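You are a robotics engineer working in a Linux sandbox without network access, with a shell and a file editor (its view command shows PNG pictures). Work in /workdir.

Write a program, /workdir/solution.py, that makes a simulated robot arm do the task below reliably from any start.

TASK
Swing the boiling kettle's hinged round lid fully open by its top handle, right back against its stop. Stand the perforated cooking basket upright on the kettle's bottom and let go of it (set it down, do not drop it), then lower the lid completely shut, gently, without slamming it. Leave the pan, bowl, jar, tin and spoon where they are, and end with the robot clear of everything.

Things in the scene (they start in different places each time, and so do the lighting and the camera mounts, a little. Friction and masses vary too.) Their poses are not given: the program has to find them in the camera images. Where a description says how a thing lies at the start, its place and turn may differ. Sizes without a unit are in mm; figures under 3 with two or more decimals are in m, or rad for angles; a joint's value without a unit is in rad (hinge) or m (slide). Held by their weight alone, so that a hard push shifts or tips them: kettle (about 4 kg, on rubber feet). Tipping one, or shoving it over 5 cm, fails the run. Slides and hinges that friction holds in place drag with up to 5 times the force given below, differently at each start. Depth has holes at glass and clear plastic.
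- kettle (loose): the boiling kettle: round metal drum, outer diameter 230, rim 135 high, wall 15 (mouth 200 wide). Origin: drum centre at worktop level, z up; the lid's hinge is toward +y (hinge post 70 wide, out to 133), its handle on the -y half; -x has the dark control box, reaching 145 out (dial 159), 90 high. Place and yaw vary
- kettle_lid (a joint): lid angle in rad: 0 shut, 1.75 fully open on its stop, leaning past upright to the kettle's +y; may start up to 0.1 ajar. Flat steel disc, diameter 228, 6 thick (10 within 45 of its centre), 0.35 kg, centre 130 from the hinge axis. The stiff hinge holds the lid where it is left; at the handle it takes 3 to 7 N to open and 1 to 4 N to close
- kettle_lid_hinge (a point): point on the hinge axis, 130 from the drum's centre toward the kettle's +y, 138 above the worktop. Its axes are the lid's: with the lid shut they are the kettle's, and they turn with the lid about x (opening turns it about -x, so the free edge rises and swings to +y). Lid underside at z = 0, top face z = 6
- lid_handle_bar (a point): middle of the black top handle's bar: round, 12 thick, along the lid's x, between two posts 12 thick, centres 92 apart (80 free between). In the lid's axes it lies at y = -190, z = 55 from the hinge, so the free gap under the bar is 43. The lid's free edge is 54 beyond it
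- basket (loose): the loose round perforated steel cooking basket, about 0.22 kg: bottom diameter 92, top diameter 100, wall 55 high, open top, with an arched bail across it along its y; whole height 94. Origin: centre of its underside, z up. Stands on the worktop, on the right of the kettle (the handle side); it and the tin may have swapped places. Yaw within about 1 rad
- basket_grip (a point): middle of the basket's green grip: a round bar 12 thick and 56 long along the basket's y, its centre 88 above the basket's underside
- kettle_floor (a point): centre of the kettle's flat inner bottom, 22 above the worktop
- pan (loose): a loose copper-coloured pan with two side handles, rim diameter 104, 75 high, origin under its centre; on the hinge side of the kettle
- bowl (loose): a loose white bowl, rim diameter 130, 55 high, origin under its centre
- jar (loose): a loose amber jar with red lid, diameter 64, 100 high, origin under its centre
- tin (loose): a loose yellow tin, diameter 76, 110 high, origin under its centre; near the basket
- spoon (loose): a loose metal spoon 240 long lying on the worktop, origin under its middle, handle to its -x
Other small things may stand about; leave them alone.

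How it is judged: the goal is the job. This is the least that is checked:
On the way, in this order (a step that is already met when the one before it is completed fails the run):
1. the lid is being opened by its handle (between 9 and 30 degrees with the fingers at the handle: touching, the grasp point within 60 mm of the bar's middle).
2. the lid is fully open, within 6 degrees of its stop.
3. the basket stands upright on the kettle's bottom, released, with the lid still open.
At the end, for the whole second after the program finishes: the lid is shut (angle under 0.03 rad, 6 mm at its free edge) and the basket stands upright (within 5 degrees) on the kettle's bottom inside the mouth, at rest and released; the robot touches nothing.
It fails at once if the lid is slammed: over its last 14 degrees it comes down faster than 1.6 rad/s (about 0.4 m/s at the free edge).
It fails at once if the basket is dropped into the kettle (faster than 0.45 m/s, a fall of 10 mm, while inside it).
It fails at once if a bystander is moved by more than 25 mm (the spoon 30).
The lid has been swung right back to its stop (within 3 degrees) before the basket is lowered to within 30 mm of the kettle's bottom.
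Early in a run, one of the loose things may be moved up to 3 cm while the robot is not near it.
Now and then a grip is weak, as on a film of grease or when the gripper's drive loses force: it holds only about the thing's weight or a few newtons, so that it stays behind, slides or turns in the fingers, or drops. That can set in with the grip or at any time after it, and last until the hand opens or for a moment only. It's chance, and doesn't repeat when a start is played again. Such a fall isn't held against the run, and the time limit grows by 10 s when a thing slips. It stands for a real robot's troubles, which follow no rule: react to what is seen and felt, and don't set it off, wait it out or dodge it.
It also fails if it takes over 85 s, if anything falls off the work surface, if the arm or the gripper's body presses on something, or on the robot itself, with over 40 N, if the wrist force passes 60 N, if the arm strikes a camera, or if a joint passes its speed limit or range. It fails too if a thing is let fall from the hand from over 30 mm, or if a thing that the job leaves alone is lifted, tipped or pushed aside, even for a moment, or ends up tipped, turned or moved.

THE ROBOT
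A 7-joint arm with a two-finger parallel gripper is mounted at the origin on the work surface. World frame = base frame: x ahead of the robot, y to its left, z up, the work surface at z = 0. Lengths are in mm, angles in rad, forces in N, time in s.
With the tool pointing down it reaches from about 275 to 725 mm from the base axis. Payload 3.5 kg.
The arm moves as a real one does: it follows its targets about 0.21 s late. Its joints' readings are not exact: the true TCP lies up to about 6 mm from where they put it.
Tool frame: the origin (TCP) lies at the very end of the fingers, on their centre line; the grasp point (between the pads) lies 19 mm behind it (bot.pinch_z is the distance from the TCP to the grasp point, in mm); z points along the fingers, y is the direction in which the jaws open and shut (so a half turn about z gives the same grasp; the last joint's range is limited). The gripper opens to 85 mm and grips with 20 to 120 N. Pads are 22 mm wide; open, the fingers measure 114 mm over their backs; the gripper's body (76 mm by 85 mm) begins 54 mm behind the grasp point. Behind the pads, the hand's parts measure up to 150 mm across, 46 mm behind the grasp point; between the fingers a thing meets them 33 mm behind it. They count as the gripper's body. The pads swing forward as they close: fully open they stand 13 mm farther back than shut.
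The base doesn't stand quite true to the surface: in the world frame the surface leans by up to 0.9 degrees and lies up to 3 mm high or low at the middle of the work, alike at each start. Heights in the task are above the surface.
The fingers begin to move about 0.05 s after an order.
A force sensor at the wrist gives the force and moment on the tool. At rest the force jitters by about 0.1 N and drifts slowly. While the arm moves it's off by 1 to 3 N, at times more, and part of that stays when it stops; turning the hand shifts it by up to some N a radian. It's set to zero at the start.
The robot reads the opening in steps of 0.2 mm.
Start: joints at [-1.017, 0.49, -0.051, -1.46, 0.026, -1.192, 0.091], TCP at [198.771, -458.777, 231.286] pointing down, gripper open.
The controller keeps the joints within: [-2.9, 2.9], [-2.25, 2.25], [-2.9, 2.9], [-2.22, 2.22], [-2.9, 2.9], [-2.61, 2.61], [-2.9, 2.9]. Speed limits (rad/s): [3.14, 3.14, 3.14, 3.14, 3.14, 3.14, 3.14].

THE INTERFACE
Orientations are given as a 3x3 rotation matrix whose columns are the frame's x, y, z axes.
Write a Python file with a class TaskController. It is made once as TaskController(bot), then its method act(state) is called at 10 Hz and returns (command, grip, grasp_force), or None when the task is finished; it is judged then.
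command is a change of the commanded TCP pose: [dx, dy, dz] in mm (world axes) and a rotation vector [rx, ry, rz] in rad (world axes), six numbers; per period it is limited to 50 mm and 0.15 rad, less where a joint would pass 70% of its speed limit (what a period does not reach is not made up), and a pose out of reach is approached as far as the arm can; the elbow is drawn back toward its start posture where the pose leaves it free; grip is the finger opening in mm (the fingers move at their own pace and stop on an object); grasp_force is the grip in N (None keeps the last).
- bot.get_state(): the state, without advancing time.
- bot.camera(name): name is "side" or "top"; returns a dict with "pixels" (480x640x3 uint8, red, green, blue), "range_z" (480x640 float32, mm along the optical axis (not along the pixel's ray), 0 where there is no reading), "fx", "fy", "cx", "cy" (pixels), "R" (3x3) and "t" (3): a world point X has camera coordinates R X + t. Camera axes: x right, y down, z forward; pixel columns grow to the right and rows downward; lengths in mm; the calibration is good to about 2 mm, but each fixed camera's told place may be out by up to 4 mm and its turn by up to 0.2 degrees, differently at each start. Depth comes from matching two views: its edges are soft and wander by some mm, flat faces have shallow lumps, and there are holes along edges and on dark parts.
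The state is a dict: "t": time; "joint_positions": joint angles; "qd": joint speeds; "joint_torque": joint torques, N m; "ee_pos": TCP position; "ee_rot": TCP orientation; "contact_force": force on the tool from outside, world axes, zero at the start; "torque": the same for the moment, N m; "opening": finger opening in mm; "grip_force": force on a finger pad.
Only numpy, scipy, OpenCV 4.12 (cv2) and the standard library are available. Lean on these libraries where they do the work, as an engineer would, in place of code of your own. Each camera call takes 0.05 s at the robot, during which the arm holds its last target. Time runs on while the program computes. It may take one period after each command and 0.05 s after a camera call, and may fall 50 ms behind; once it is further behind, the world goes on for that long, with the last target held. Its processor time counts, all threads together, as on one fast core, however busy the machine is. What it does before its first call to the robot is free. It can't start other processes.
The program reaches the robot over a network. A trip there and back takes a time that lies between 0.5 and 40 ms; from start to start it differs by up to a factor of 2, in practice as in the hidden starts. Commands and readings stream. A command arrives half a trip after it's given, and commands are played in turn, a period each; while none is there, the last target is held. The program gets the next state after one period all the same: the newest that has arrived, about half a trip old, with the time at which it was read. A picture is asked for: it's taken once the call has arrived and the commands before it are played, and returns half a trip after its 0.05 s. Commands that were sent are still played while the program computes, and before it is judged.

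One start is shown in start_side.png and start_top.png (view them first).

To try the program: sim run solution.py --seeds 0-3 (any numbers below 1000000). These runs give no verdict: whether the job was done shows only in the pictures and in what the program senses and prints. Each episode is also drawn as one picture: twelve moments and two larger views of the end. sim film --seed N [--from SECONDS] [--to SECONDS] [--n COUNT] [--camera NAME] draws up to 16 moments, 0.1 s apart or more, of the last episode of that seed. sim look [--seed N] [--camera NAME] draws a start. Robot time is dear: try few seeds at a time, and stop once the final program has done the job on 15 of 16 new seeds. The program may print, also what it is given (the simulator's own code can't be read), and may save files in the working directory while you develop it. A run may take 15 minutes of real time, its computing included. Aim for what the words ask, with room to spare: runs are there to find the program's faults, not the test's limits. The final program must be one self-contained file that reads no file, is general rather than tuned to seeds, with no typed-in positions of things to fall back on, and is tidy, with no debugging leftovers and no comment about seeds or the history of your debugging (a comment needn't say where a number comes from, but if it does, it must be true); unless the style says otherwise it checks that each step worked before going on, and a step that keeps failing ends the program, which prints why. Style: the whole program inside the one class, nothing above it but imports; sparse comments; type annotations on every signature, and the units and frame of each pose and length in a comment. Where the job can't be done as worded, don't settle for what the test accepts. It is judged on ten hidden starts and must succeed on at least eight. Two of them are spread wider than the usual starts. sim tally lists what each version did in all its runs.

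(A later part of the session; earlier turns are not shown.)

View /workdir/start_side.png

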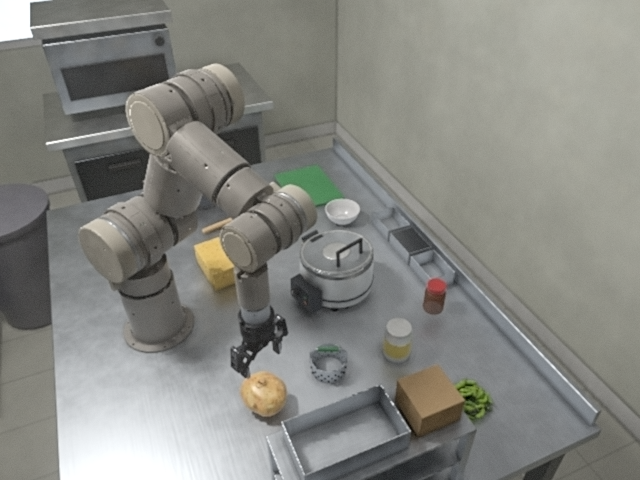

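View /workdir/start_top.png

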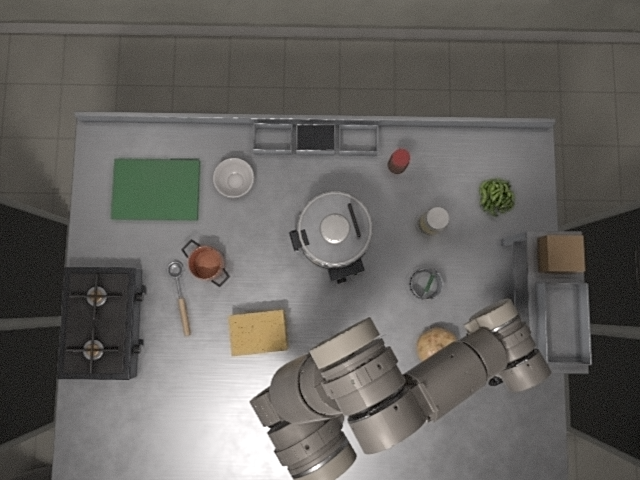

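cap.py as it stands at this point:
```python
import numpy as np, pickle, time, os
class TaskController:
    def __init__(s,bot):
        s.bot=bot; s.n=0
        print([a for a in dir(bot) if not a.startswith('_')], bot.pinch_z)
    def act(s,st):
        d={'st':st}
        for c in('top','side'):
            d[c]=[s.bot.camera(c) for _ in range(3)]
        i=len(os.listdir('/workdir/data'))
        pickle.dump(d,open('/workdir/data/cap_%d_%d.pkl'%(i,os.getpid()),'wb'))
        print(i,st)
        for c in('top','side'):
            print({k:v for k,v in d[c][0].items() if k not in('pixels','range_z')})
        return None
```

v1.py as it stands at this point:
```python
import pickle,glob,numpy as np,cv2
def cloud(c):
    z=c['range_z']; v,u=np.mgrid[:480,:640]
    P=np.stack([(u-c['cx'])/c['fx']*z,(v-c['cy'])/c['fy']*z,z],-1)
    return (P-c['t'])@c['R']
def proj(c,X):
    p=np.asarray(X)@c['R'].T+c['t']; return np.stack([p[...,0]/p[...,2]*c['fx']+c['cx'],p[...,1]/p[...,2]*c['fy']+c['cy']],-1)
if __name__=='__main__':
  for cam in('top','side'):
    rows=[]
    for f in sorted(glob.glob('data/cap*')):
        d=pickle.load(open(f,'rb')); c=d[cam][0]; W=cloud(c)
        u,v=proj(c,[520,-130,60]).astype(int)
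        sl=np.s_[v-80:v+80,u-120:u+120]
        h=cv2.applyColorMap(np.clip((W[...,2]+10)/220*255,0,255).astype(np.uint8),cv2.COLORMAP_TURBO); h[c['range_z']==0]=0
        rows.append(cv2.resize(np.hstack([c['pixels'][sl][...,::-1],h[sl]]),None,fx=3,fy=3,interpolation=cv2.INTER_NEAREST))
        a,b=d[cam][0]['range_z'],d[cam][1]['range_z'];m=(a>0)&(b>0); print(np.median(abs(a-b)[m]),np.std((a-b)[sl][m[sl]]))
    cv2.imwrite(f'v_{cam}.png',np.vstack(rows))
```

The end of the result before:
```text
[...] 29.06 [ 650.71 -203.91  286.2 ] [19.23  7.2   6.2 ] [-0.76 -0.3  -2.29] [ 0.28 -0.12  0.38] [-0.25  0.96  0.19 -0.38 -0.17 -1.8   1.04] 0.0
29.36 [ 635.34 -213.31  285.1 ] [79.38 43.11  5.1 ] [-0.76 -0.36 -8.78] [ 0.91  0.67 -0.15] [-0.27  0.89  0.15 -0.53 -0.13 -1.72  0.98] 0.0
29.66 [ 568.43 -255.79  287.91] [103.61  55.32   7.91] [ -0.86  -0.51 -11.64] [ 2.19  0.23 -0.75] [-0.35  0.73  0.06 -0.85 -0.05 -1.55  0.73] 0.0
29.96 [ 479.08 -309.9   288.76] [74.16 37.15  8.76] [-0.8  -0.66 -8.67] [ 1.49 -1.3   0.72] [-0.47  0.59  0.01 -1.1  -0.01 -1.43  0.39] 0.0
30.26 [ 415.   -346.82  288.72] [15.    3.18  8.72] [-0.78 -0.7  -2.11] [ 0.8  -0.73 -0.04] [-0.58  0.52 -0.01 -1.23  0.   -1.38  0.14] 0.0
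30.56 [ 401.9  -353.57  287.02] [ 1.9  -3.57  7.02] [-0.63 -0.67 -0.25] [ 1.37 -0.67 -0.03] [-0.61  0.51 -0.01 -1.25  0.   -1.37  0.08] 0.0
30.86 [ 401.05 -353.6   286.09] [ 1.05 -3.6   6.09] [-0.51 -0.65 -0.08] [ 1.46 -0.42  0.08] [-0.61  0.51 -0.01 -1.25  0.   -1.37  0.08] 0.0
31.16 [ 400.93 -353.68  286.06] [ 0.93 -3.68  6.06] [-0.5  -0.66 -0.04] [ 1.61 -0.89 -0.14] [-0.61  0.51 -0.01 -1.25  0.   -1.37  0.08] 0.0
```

```bash
cd /workdir; cat > kin.py <<'E'
import pickle,numpy as np
from scipy.spatial.transform import Rotation as Ro
from scipy.optimize import least_squares
np.set_printoptions(precision=2,suppress=True,linewidth=200)
L,P=pickle.load(open('data/ex1.pkl','rb'))
Q=np.array([l['joint_positions'] for l in L]);X=np.array([l['ee_pos'] for l in L]);Rs=np.array([l['ee_rot'] for l in L])
import itertools
def rots(q,sg):
    R=np.tile(np.eye(3),(len(q),1,1));out=[]
    for i in range(7):
        a=np.array([0,0,1.]) if i%2==0 else np.array([0,1.,0])
        R=R@Ro.from_rotvec(q[:,i:i+1]*sg[i]*a).as_matrix();out.append(R)
    return out
best=[]
for sg in itertools.product([1,-1],repeat=7):
    R=rots(Q[::10],sg)[-1]; T=R.transpose(0,2,1)@Rs[::10]; best.append((T.std(0).sum(),sg,T.mean(0)))
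best.sort(key=lambda b:b[0]); 
for b in best[:4]:print(b)
for b in best[:4]:
  o=rots(Q,b[1])
  A=np.stack([np.tile([0,0,1.],(len(Q),1))]+[o[i][:,:,2] for i in(1,3,5)]+[o[i][:,:,k] for i in(0,2,4) for k in (0,1)],-1).reshape(-1,10)
  x=np.linalg.lstsq(A,X.ravel(),rcond=None)[0];print(x,np.abs(A@x-X.ravel()).max())
A=np.concatenate([Rs,np.tile(np.eye(3),(len(Rs),1,1))],2); F=np.array([l['contact_force'] for l in L])
for n in(60,90,len(L)):
  x=np.linalg.lstsq(A[:n].reshape(-1,6),F[:n].ravel(),rcond=None)[0];print(x,(A@x-F).std(0),abs(A@x-F).max(0))
import cv2
cv2.imwrite('v.png',np.vstack([np.hstack([P[i][1][c]['pixels'][...,::-1] for c in('top','side')]) for i in(0,3,5,7)]))
E
python3 kin.py
```

View /workdir/v.png

```text
(np.float64(1.9862584530349924e-15), (1, 1, 1, -1, 1, -1, 1), array([[-1., -0.,  0.],
       [ 0., -1.,  0.],
       [ 0.,  0.,  1.]]))
(np.float64(1.2035333789879719), (1, 1, -1, -1, 1, -1, 1), array([[-0.94, -0.14,  0.06],
       [ 0.15, -0.93,  0.09],
       [ 0.01,  0.1 ,  0.98]]))
(np.float64(1.884105289817509), (1, 1, 1, -1, 1, 1, -1), array([[ 0.89,  0.02,  0.15],
       [-0.02, -0.96, -0.08],
       [ 0.15,  0.08, -0.85]]))
(np.float64(1.9212985827739437), (1, -1, 1, 1, -1, -1, -1), array([[ 0.89,  0.05, -0.22],
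       [ 0.03, -0.9 ,  0.05],
       [-0.29, -0.08, -0.89]]))
[344.71 416.69 331.13 361.09   0.   119.4    0.   -99.33   0.   -76.06] 1.8758328224066645e-12
[ 174.48  379.81  -36.82  375.52  521.04  -69.37 -194.91   65.6   -63.52  -23.26] 176.488547220827
[453.46 312.84 302.51 235.77  24.46  86.92  72.71 -59.35 571.22 -85.4 ] 59.148543133933515
[ 631.56 -169.42 -234.05  -48.88  151.71   19.19  -22.24  -50.87 -191.35    6.3 ] 237.0010075079208
[ 1.    3.79 -9.37  3.12  2.64 -9.39] [1.4  3.2  1.33] [4.1  6.37 3.66]
[ 0.86  3.61 -2.3   3.09  2.37 -2.26] [0.46 0.47 0.44] [1.82 2.14 1.73]
[ 0.72  3.55 -2.06  3.16  2.22 -1.92] [0.46 0.45 0.44] [1.82 1.9  1.83]
```

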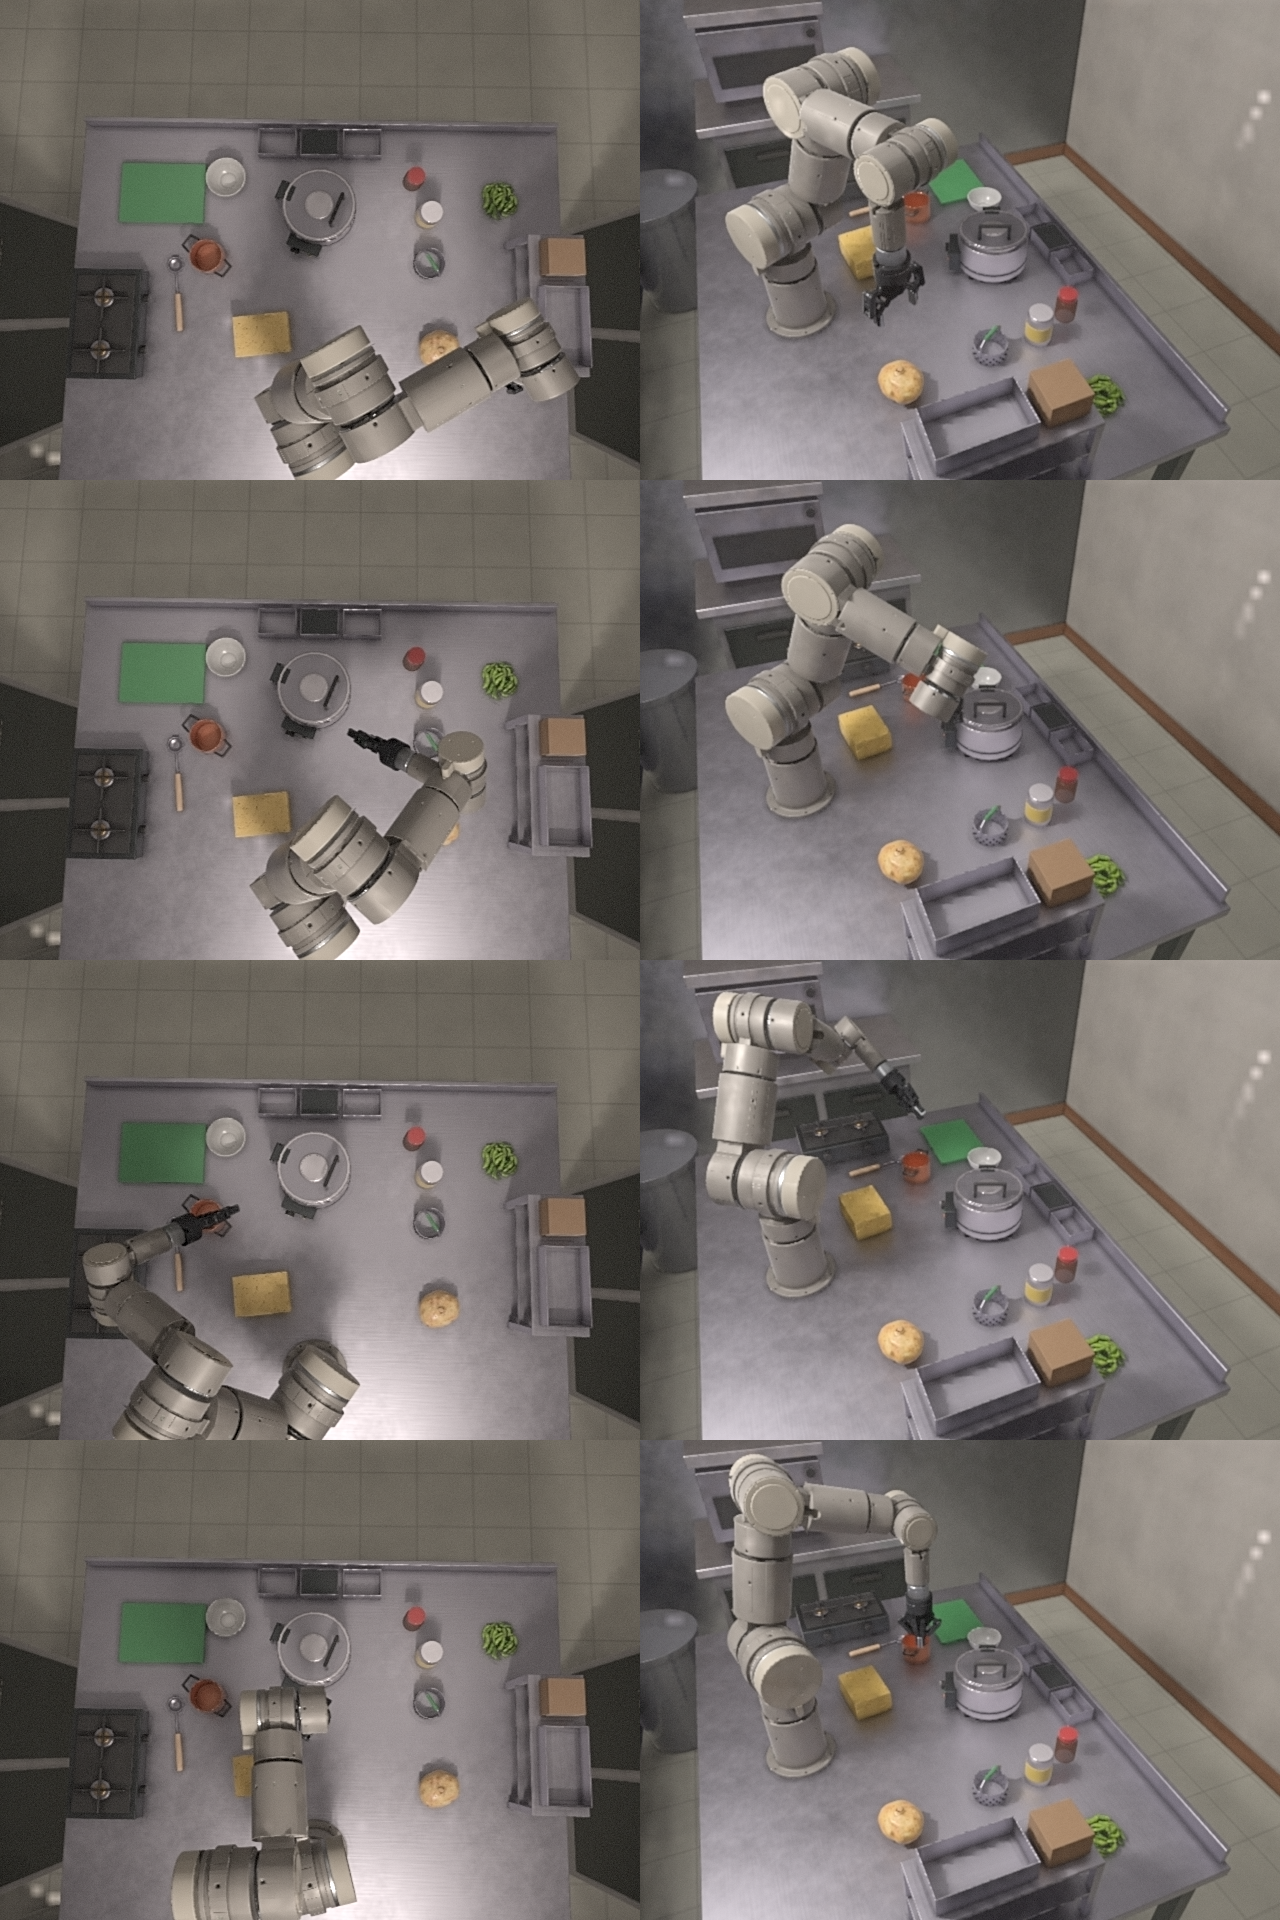

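```bash
cd /workdir; cat > ik.py <<'E'
import numpy as np, itertools
from scipy.spatial.transform import Rotation as Ro
np.set_printoptions(precision=2,suppress=True,linewidth=200)
sg=[1,1,1,-1,1,-1,1];q0=np.array([-1.017,0.49,-0.051,-1.46,0.026,-1.192,0.091])
off=[(0,119.4,344.71),(0,0,416.69),(0,-99.33,0),(0,0,331.13),(0,-76.06,0),(0,0,361.09),(0,0,0)]
def rot(a,t):
    c,s=np.cos(t),np.sin(t)
    return np.array([[c,-s,0],[s,c,0],[0,0,1]]) if a==2 else np.array([[c,0,s],[0,1,0],[-s,0,c]])
def fk(q):
    R=np.eye(3);p=np.zeros(3);ax=[];ps=[]
    for i in range(7):
        a=2 if i%2==0 else 1
        ax.append(R[:,a]*sg[i]);ps.append(p);R=R@rot(a,q[i]*sg[i]);p=p+R@off[i]
    J=np.array([np.r_[np.cross(a,p-o)/300,a] for a,o in zip(ax,ps)]).T
    return p,R@np.diag([-1,-1,1]),J,ps
def ik(q,p,R,n=25):
    for _ in range(n):
        P,M,J,_=fk(q);e=np.r_[(p-P)/300,Ro.from_matrix(R@M.T).as_rotvec()]
        e*=min(1,.3/max(np.linalg.norm(e),1e-9))
        Ji=J.T@np.linalg.inv(J@J.T+1e-3*np.eye(6));q=q+Ji@e+.1*(np.eye(7)-np.linalg.pinv(J)@J)@(q0-q)
    return q,np.linalg.norm(fk(q)[0]-p)
D=np.diag([1.,-1,-1])
if __name__=='__main__':
  print(fk(q0)[0])
  for al,be in[(50,15),(50,25),(55,25),(50,35)]:
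    print(al,be)
    for x,y,yaw in itertools.product([430,620],[-80,120],[-.65,.65]):
        q=q0.copy();qs=[];es=[];w=[]
        for th in np.linspace(0,1.75,12):
            Lr=rot(2,yaw)@Ro.from_rotvec([-th,0,0]).as_matrix()
            bar=np.array([x,y,0])+rot(2,yaw)@[0,130,138]+Lr@[0,-190,55]
            R=Lr@Ro.from_euler('yx',[-be,al],degrees=True).as_matrix()@D
            q,e=ik(q,bar+R[:,2]*19,R,40 if th==0 else 8);qs.append(q);es.append(e);w.append(fk(q)[3][5])
        qs=np.array(qs);print(x,y,yaw,'err %.0f'%max(es),qs.min(0),qs.max(0),'step %.2f'%abs(np.diff(qs,axis=0)).max(),w[0].round())
E
python3 ik.py
```

```bash
cd /workdir; sed -i 's/range(3)\]/range(4)]/; /print/d; /for c in(.top.,.side.):$/{x;s/^/x/;/xx/{x;d};x}' cap.py; cat cap.py; sim run cap.py --seeds 5-14 | grep -c ran; python3 - <<'E'
import pickle,glob,numpy as np,cv2
ims=[pickle.load(open(f,'rb'))['top'][0]['pixels'][100:400,130:560,::-1] for f in sorted(glob.glob('data/cap*'))]
ims+= [ims[0]*0]*(16-len(ims))
cv2.imwrite('v.png',np.vstack([np.hstack(ims[i:i+4]) for i in range(0,16,4)]))
E
```

View /workdir/v.png

```text
[ 198.59 -458.96  231.27]
50 15
430 -80 -0.65 err 0 [-1.05 -0.02  0.06 -2.08 -1.06 -2.28 -1.03] [ 0.43  1.12  0.5  -0.51  1.12 -0.73  1.24] step 0.48 [ 170. -276.  405.]
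430 -80 0.65 err 0 [-0.91 -0.62  0.3  -2.83 -0.37 -1.78 -0.95] [ 0.16  0.91  1.47 -1.14  0.28 -0.74  1.02] step 0.51 [ 549. -383.  405.]
430 120 -0.65 err 109 [-0.48 -0.21 -0.1  -2.41 -1.51 -2.63 -1.28] [ 0.51  1.05  1.41 -0.56  1.66 -0.34  1.6 ] step 1.03 [170. -76. 405.]
430 120 0.65 err 0 [-0.68 -0.26  0.49 -2.32 -0.76 -1.63 -0.71] [ 0.58  0.73  1.34 -1.52  0.41 -0.93  1.36] step 0.32 [ 549. -183.  405.]
620 -80 -0.65 err 372 [-0.87  0.39  0.   -1.76 -2.61 -3.35 -0.6 ] [ 0.38  1.41  1.98 -0.1   1.04 -0.69  1.03] step 2.03 [ 360. -276.  405.]
620 -80 0.65 err 94 [-0.86  0.02  0.47 -2.45 -1.27 -2.54 -0.63] [ 0.17  1.24  1.9   0.12 -0.02 -0.74  1.03] step 0.75 [ 664. -356.  430.]
620 120 -0.65 err 308 [-0.39  0.35  0.05 -1.96 -2.12 -2.85 -0.8 ] [ 0.75  1.13  2.   -0.46  1.52 -0.36  1.97] step 1.35 [360. -76. 405.]
620 120 0.65 err 0 [-0.53  0.23  0.58 -1.94 -1.15 -1.88 -0.39] [ 0.59  1.17  1.16 -0.59  0.05 -1.02  1.  ] step 0.25 [ 739. -183.  405.]
50 25
430 -80 -0.65 err 0 [-1.03 -0.16 -0.03 -2.28 -0.88 -2.01 -1.33] [ 0.51  0.98  0.68 -0.88  1.37 -0.45  1.4 ] step 0.74 [ 135. -229.  392.]
430 -80 0.65 err 0 [-1.   -1.14  0.19 -2.88 -0.06 -1.64 -1.14] [-0.14  0.87  1.81 -1.27  0.62 -0.35  0.21] step 0.61 [ 495. -404.  392.]
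430 120 -0.65 err 59 [-1.95 -1.38 -0.4  -2.57  0.23 -2.23 -1.64] [-0.14  0.49  2.28 -0.37  2.02 -0.17  1.15] step 1.41 [135. -29. 392.]
430 120 0.65 err 0 [-0.76 -0.9   0.4  -2.49 -0.23 -1.26 -0.88] [-0.01  0.68  1.95 -1.65  0.59 -0.68  0.83] step 0.33 [ 495. -204.  392.]
620 -80 -0.65 err 163 [-0.78  0.34 -0.06 -1.87 -2.95 -2.38 -0.95] [ 0.3   1.31  1.99 -0.22  1.42 -0.42  1.16] step 1.28 [ 325. -229.  392.]
620 -80 0.65 err 5 [-0.85 -0.08  0.43 -2.62 -1.63 -2.19 -0.79] [ 0.07  1.33  1.87 -0.4   0.18 -0.42  1.25] step 0.88 [ 677. -404.  399.]
620 120 -0.65 err 380 [-0.73  0.34 -0.43 -2.   -3.82 -3.91 -1.17] [ 0.67  1.75  3.03  0.16  2.01 -0.15  1.24] step 2.06 [325. -29. 392.]
620 120 0.65 err 0 [-0.6   0.12  0.54 -2.19 -1.3  -1.55 -0.52] [ 0.48  1.04  0.89 -0.9   0.24 -0.72  1.16] step 0.35 [ 685. -204.  392.]
55 25
430 -80 -0.65 err 0 [-1.1  -0.17 -0.04 -2.26 -0.84 -1.94 -1.39] [ 0.49  0.9   0.69 -0.98  1.38 -0.49  1.41] step 0.66 [ 125. -242.  371.]
430 -80 0.65 err 0 [-1.01 -0.97  0.2  -2.91 -0.01 -1.72 -1.13] [-0.13  0.93  1.65 -1.2   0.47 -0.38  0.29] step 0.62 [ 505. -417.  371.]
430 120 -0.65 err 83 [-0.35  0.14 -1.19 -2.55 -1.57 -2.62 -1.77] [ 1.39  1.07  1.42 -0.58  1.99 -0.15  1.64] step 1.28 [125. -42. 371.]
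430 120 0.65 err 0 [-0.78 -0.83  0.41 -2.48 -0.18 -1.32 -0.87] [-0.    0.74  1.88 -1.61  0.6  -0.69  0.78] step 0.33 [ 505. -217.  371.]
620 -80 -0.65 err 194 [-0.81  0.33 -0.02 -1.87 -2.66 -2.31 -1.05] [ 0.33  1.39  1.75 -0.08  1.5  -0.45  1.05] step 1.02 [ 315. -242.  371.]
620 -80 0.65 err 58 [-0.78 -0.11  0.43 -2.59 -1.54 -2.45 -0.78] [ 0.02  1.43  2.25 -0.1   0.21 -0.45  1.15] step 0.93 [ 676. -396.  329.]
620 120 -0.65 err 295 [-0.11  0.42 -0.48 -2.04 -1.96 -2.4  -1.27] [ 0.71  1.1   1.28 -0.15  2.09 -0.22  1.52] step 1.30 [315. -42. 371.]
620 120 0.65 err 0 [-0.61  0.12  0.55 -2.18 -1.24 -1.63 -0.51] [ 0.45  1.1   0.94 -0.82  0.26 -0.72  1.12] step 0.34 [ 695. -217.  371.]
50 35
430 -80 -0.65 err 0 [-1.71 -1.45 -0.23 -2.52  0.28 -1.51 -1.69] [-0.53  0.55  1.8  -1.32  1.65 -0.19  0.83] step 1.04 [ 108. -180.  373.]
430 -80 0.65 err 0 [-1.09 -1.32  0.07 -2.88  0.16 -1.51 -1.41] [-0.12  0.84  1.48 -1.39  1.14 -0.23 -0.34] step 0.65 [ 440. -417.  373.]
430 120 -0.65 err 9 [-0.24 -0.2  -0.71 -2.65 -0.37 -1.5  -2.93] [ 0.48  1.31  2.34 -0.41  2.56  2.37 -0.97] step 1.62 [108.  20. 373.]
430 120 0.65 err 0 [-0.82 -1.28  0.31 -2.59  0.1  -1.15 -1.11] [-0.01  0.65  1.83 -1.77  0.79 -0.4   0.3 ] step 0.37 [ 440. -217.  373.]
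620 -80 -0.65 err 208 [-0.54  0.33 -0.59 -1.95 -2.69 -2.41 -1.33] [ 0.56  1.13  1.99 -0.46  1.88 -0.17  1.06] step 1.45 [ 298. -180.  373.]
620 -80 0.65 err 0 [-0.93 -0.88  0.39 -2.71 -0.27 -1.8  -1.04] [-0.23  1.18  1.88 -0.61  0.81  0.24 -0.09] step 0.75 [ 630. -417.  373.]
620 120 -0.65 err 492 [-0.47  0.23 -0.66 -2.06 -1.07 -0.84 -2.84] [ 0.82  1.34  3.23  1.42  2.43  2.16 -0.98] step 1.91 [298.  20. 373.]
620 120 0.65 err 0 [-0.69  0.07  0.43 -2.4  -1.54 -1.29 -0.7 ] [ 0.37  0.95  0.83 -1.15  0.43 -0.4   1.36] step 0.62 [ 630. -217.  373.]
```

```text
import numpy as np, pickle, time, os
class TaskController:
    def __init__(s,bot):
        s.bot=bot; s.n=0
    def act(s,st):
        d={'st':st}
        for c in('top','side'):
            d[c]=[s.bot.camera(c) for _ in range(4)]
        i=len(os.listdir('/workdir/data'))
        pickle.dump(d,open('/workdir/data/cap_%d_%d.pkl'%(i,os.getpid()),'wb'))
        return None
10
```

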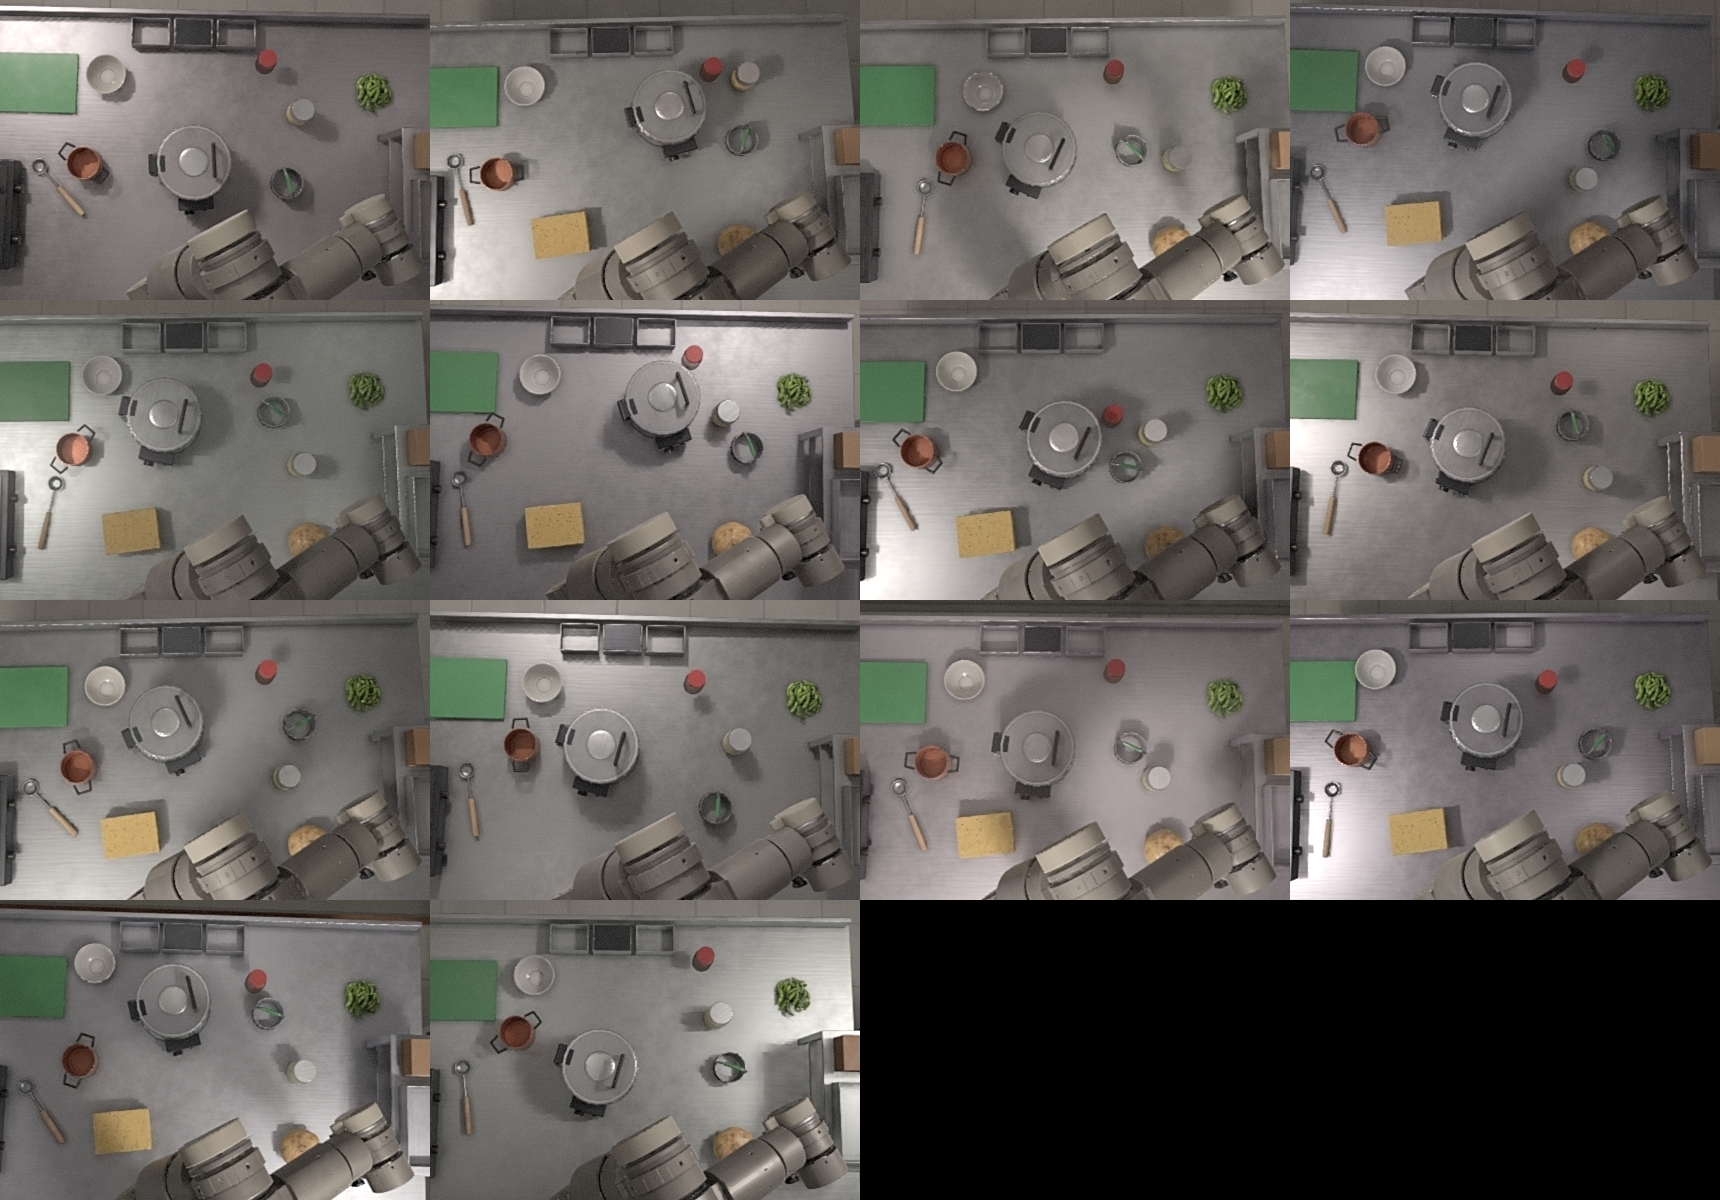

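```bash
cd /workdir; cat > per.py <<'E'
import pickle,glob,numpy as np,cv2,time
from scipy import ndimage as ni, optimize as op
from scipy.spatial.transform import Rotation as Ro
from v1 import proj
np.set_printoptions(precision=2,suppress=True,linewidth=200)
def view(fr):
    c=dict(fr[0]);Z=np.stack([f['range_z'] for f in fr]);n=(Z>0).sum(0)
    z=Z.sum(0)/np.maximum(n,1);z[n==0]=np.nan
    v,u=np.mgrid[:480,:640]
    c['rays']=np.stack([(u-c['cx'])/c['fx'],(v-c['cy'])/c['fy'],np.ones(u.shape)],-1)@c['R'];c['eye']=-c['t']@c['R']
    c['xyz']=c['eye']+c['rays']*z[...,None]
    c['rgb']=np.mean([f['pixels'] for f in fr],0).astype(np.float32)
    g=np.log(c['rgb'].mean(2)+8)
    c['dark']=cv2.GaussianBlur(cv2.morphologyEx(g,cv2.MORPH_BLACKHAT,np.ones((9,9))),(0,0),1)
    return c
def plane(c):
    P=c['xyz'][::3,::3].reshape(-1,3);P=P[(P[:,0]>200)&(P[:,0]<780)&(abs(P[:,1])<480)&(abs(P[:,2])<25)]
    A=np.c_[P[:,0]-500,P[:,1],np.ones(len(P))];k=np.ones(len(P),bool)
    for t in(12,8,7): w=np.linalg.lstsq(A[k],P[k,2],rcond=None)[0];k=abs(A@w-P[:,2])<t
    return w
H=np.array([[x,-190,55] for x in np.linspace(-48,48,17)]+[[x,-190,z] for x in(-46,46) for z in(15,25,35,45)],float)
def pts(k,th,w,H=H):
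    R=Ro.from_euler('z',k[2]).as_matrix()
    P=(H@Ro.from_euler('x',-th).as_matrix().T+[0,130,138])@R.T+[k[0],k[1],0]
    P[:,2]+=w@[k[0]-500,k[1],1];return P
def samp(c,P,key='dark'):
    uv=proj(c,P);return ni.map_coordinates(c[key],[uv[...,1],uv[...,0]],order=1)
ims=[]
for f in sorted(glob.glob('data/cap*')):
    d=pickle.load(open(f,'rb'));t0=time.time();T=view(d['top']);S=view(d['side']);w=plane(T);ws=plane(S)
    X=T['xyz'];h=X[...,2]-(w[0]*(X[...,0]-500)+w[1]*X[...,1]+w[2])
    m=((h>120)&(h<200)&(X[...,0]>200)&(abs(X[...,1])<400)).astype(np.uint8);m=cv2.morphologyEx(m,cv2.MORPH_CLOSE,np.ones((5,5)))
    dt=cv2.distanceTransform(m,cv2.DIST_L2,5);v,u=np.unravel_index(dt.argmax(),dt.shape)
    c0=T['eye']+T['rays'][v,u]*(148-T['eye'][2])/T['rays'][v,u,2]
    best=max(((samp(T,pts((c0[0]+dx,c0[1]+dy,y),.05,w)[:17]).mean(),dx,dy,y) for y in np.arange(-1.2,1.2,.08) for dx in(-8,0,8) for dy in range(-12,13,4)))
    k=np.array([c0[0]+best[1],c0[1]+best[2],best[3]])
    Q=np.dstack([X[...,:2]-k[:2],h]).reshape(-1,3)@Ro.from_euler('z',k[2]).as_matrix();r=np.hypot(Q[:,0],Q[:,1]);q=Q[(r<95)&(r>50)&(abs(Q[:,1]+60)>18)]
    th=np.median((q[:,2]-144)/(130-q[:,1])); sl=np.polyfit(130-q[:,1],q[:,2],1)
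    fit=lambda c,w,n:op.minimize(lambda k:-samp(c,pts(k*[1,1,.02],th,w)[:n]).mean(),k/[1,1,.02],method='Nelder-Mead',options=dict(initial_simplex=k/[1,1,.02]+np.r_[[np.zeros(3)],3*np.eye(3)],xatol=.1))
    a=fit(T,w,17);b=fit(S,ws,25)
    ka=a.x*[1,1,.02];kb=b.x*[1,1,.02]
    print(f[5:11],w*[1000,1000,1],ws*[1000,1000,1],'R%.0f'%(dt.max()*2.93),ka,'th %.3f'%th,sl,'%.2f'%a.fun,ka[:2]-c0[:2],'side',pts(kb,th,w)[8]-pts(ka,th,w)[8],'%.3f %.2f'%(kb[2]-ka[2],b.fun))
    rgb=cv2.GaussianBlur(T['rgb'],(0,0),.7);gr=(rgb[...,1]-np.maximum(rgb[...,0],rgb[...,2]))/(rgb.mean(2)+10);gr2=(rgb[...,1]-(rgb[...,0]+rgb[...,2])/2)/(rgb.mean(2)+10)
    ims.append(np.clip((gr2[130:350,300:560]-np.median(gr2[130:350,300:560]))*600,0,255).astype(np.uint8))
ims+=[ims[0]*0]*2
cv2.imwrite('v.png',cv2.resize(np.vstack([np.hstack(ims[i:i+4]) for i in range(0,16,4)]),None,fx=1.7,fy=1.7))
E
python3 per.py
```

View /workdir/v.png

```text
cap_0_ [6.07 2.15 7.42] [10.91  0.96 -0.82] R101 [440.17 -16.8    0.07] th 0.008 [  0.01 144.2 ] -0.72 [ 0.82 -2.17] side [-0.29 -0.77 -0.  ] -0.004 -1.26
cap_10 [10.36  5.55  4.07] [ 1.99  4.96 -1.77] R102 [ 630.93 -176.53    0.24] th 0.056 [  0.08 141.06] -0.67 [ 2.55 -1.82] side [-5.69  8.92 -0.02] 0.012 -0.64
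cap_11 [6.99 4.9  6.42] [9.97 6.87 0.19] R102 [498.11  26.16  -0.43] th 0.015 [  0.02 144.17] -0.93 [3.94 1.18] side [6.52 1.65 0.01] 0.161 -0.24
cap_12 [10.29  6.96 -1.45] [ 7.76 11.74  9.85] R102 [630.2  -12.99  -0.31] th 0.033 [  0.07 139.87] -0.50 [-0.08 -1.86] side [-4.92  0.33 -0.03] -0.045 -0.46
cap_13 [13.73  6.77  5.49] [3.95 9.63 0.93] R101 [598.94  60.72  -0.22] th 0.004 [ -0.01 145.8 ] -0.67 [ 1.28 -2.27] side [-4.85 -0.5  -0.08] 0.012 -0.99
cap_14 [8.79 4.12 1.38] [10.36  7.61 -2.38] R103 [ 632.56 -152.28    0.34] th 0.057 [  0.09 140.55] -0.84 [-0.06 -0.6 ] side [ 0.17 -7.   -0.01] -0.027 -0.59
cap_1_ [10.02  6.79  4.17] [-1.52 14.54 11.76] R105 [532.05 -70.43  -0.43] th 0.070 [  0.08 143.09] -0.69 [4.42 0.39] side [-10.73 -12.28  -0.19] -0.016 -0.80
cap_2_ [12.18  5.    6.44] [ 6.58  6.3  -0.92] R102 [515.49   8.63  -0.36] th 0.025 [  0.1  137.09] -0.67 [3.36 0.76] side [ 2.52 14.19  0.08] 0.037 -0.76
cap_3_ [9.24 9.43 5.76] [ 5.42 10.13  3.5 ] R103 [579.28  57.69   0.41] th 0.022 [  0.02 144.45] -0.72 [ 3.19 -1.87] side [  2.09 -16.75  -0.14] -0.001 -0.71
cap_5_ [ 9.12  5.81 -1.25] [3.51 2.52 2.24] R102 [503.91  50.65  -0.26] th 0.016 [  0.03 142.72] -0.79 [ 2.64 -1.76] side [-0.61  3.08 -0.03] 0.090 -0.37
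cap_6_ [8.47 2.34 0.03] [ 8.73 10.98  9.25] R105 [507.13   6.89  -0.11] th 0.074 [  0.12 139.65] -0.48 [5.63 1.44] side [ 0.34 -1.03 -0.01] 0.029 -0.77
cap_7_ [7.17 5.29 5.56] [8.35 5.82 2.76] R99 [577.82 -44.61  -0.18] th -0.003 [  0.01 142.77] -0.66 [ 5.83 -3.41] side [3.07 1.98 0.03] -0.001 -0.80
cap_8_ [10.25  7.84  5.96] [7.43 9.39 1.83] R105 [641.07  19.73   0.25] th 0.086 [  0.11 141.65] -0.75 [-1.57  0.43] side [ -3.59 -10.36  -0.13] 0.018 -0.39
cap_9_ [11.48  6.21  5.92] [2.66 2.54 6.93] R104 [443.65  36.63  -0.28] th 0.041 [  0.04 144.12] -0.70 [-2.1  -2.23] side [5.53 0.75 0.29] -0.764 -0.35
```

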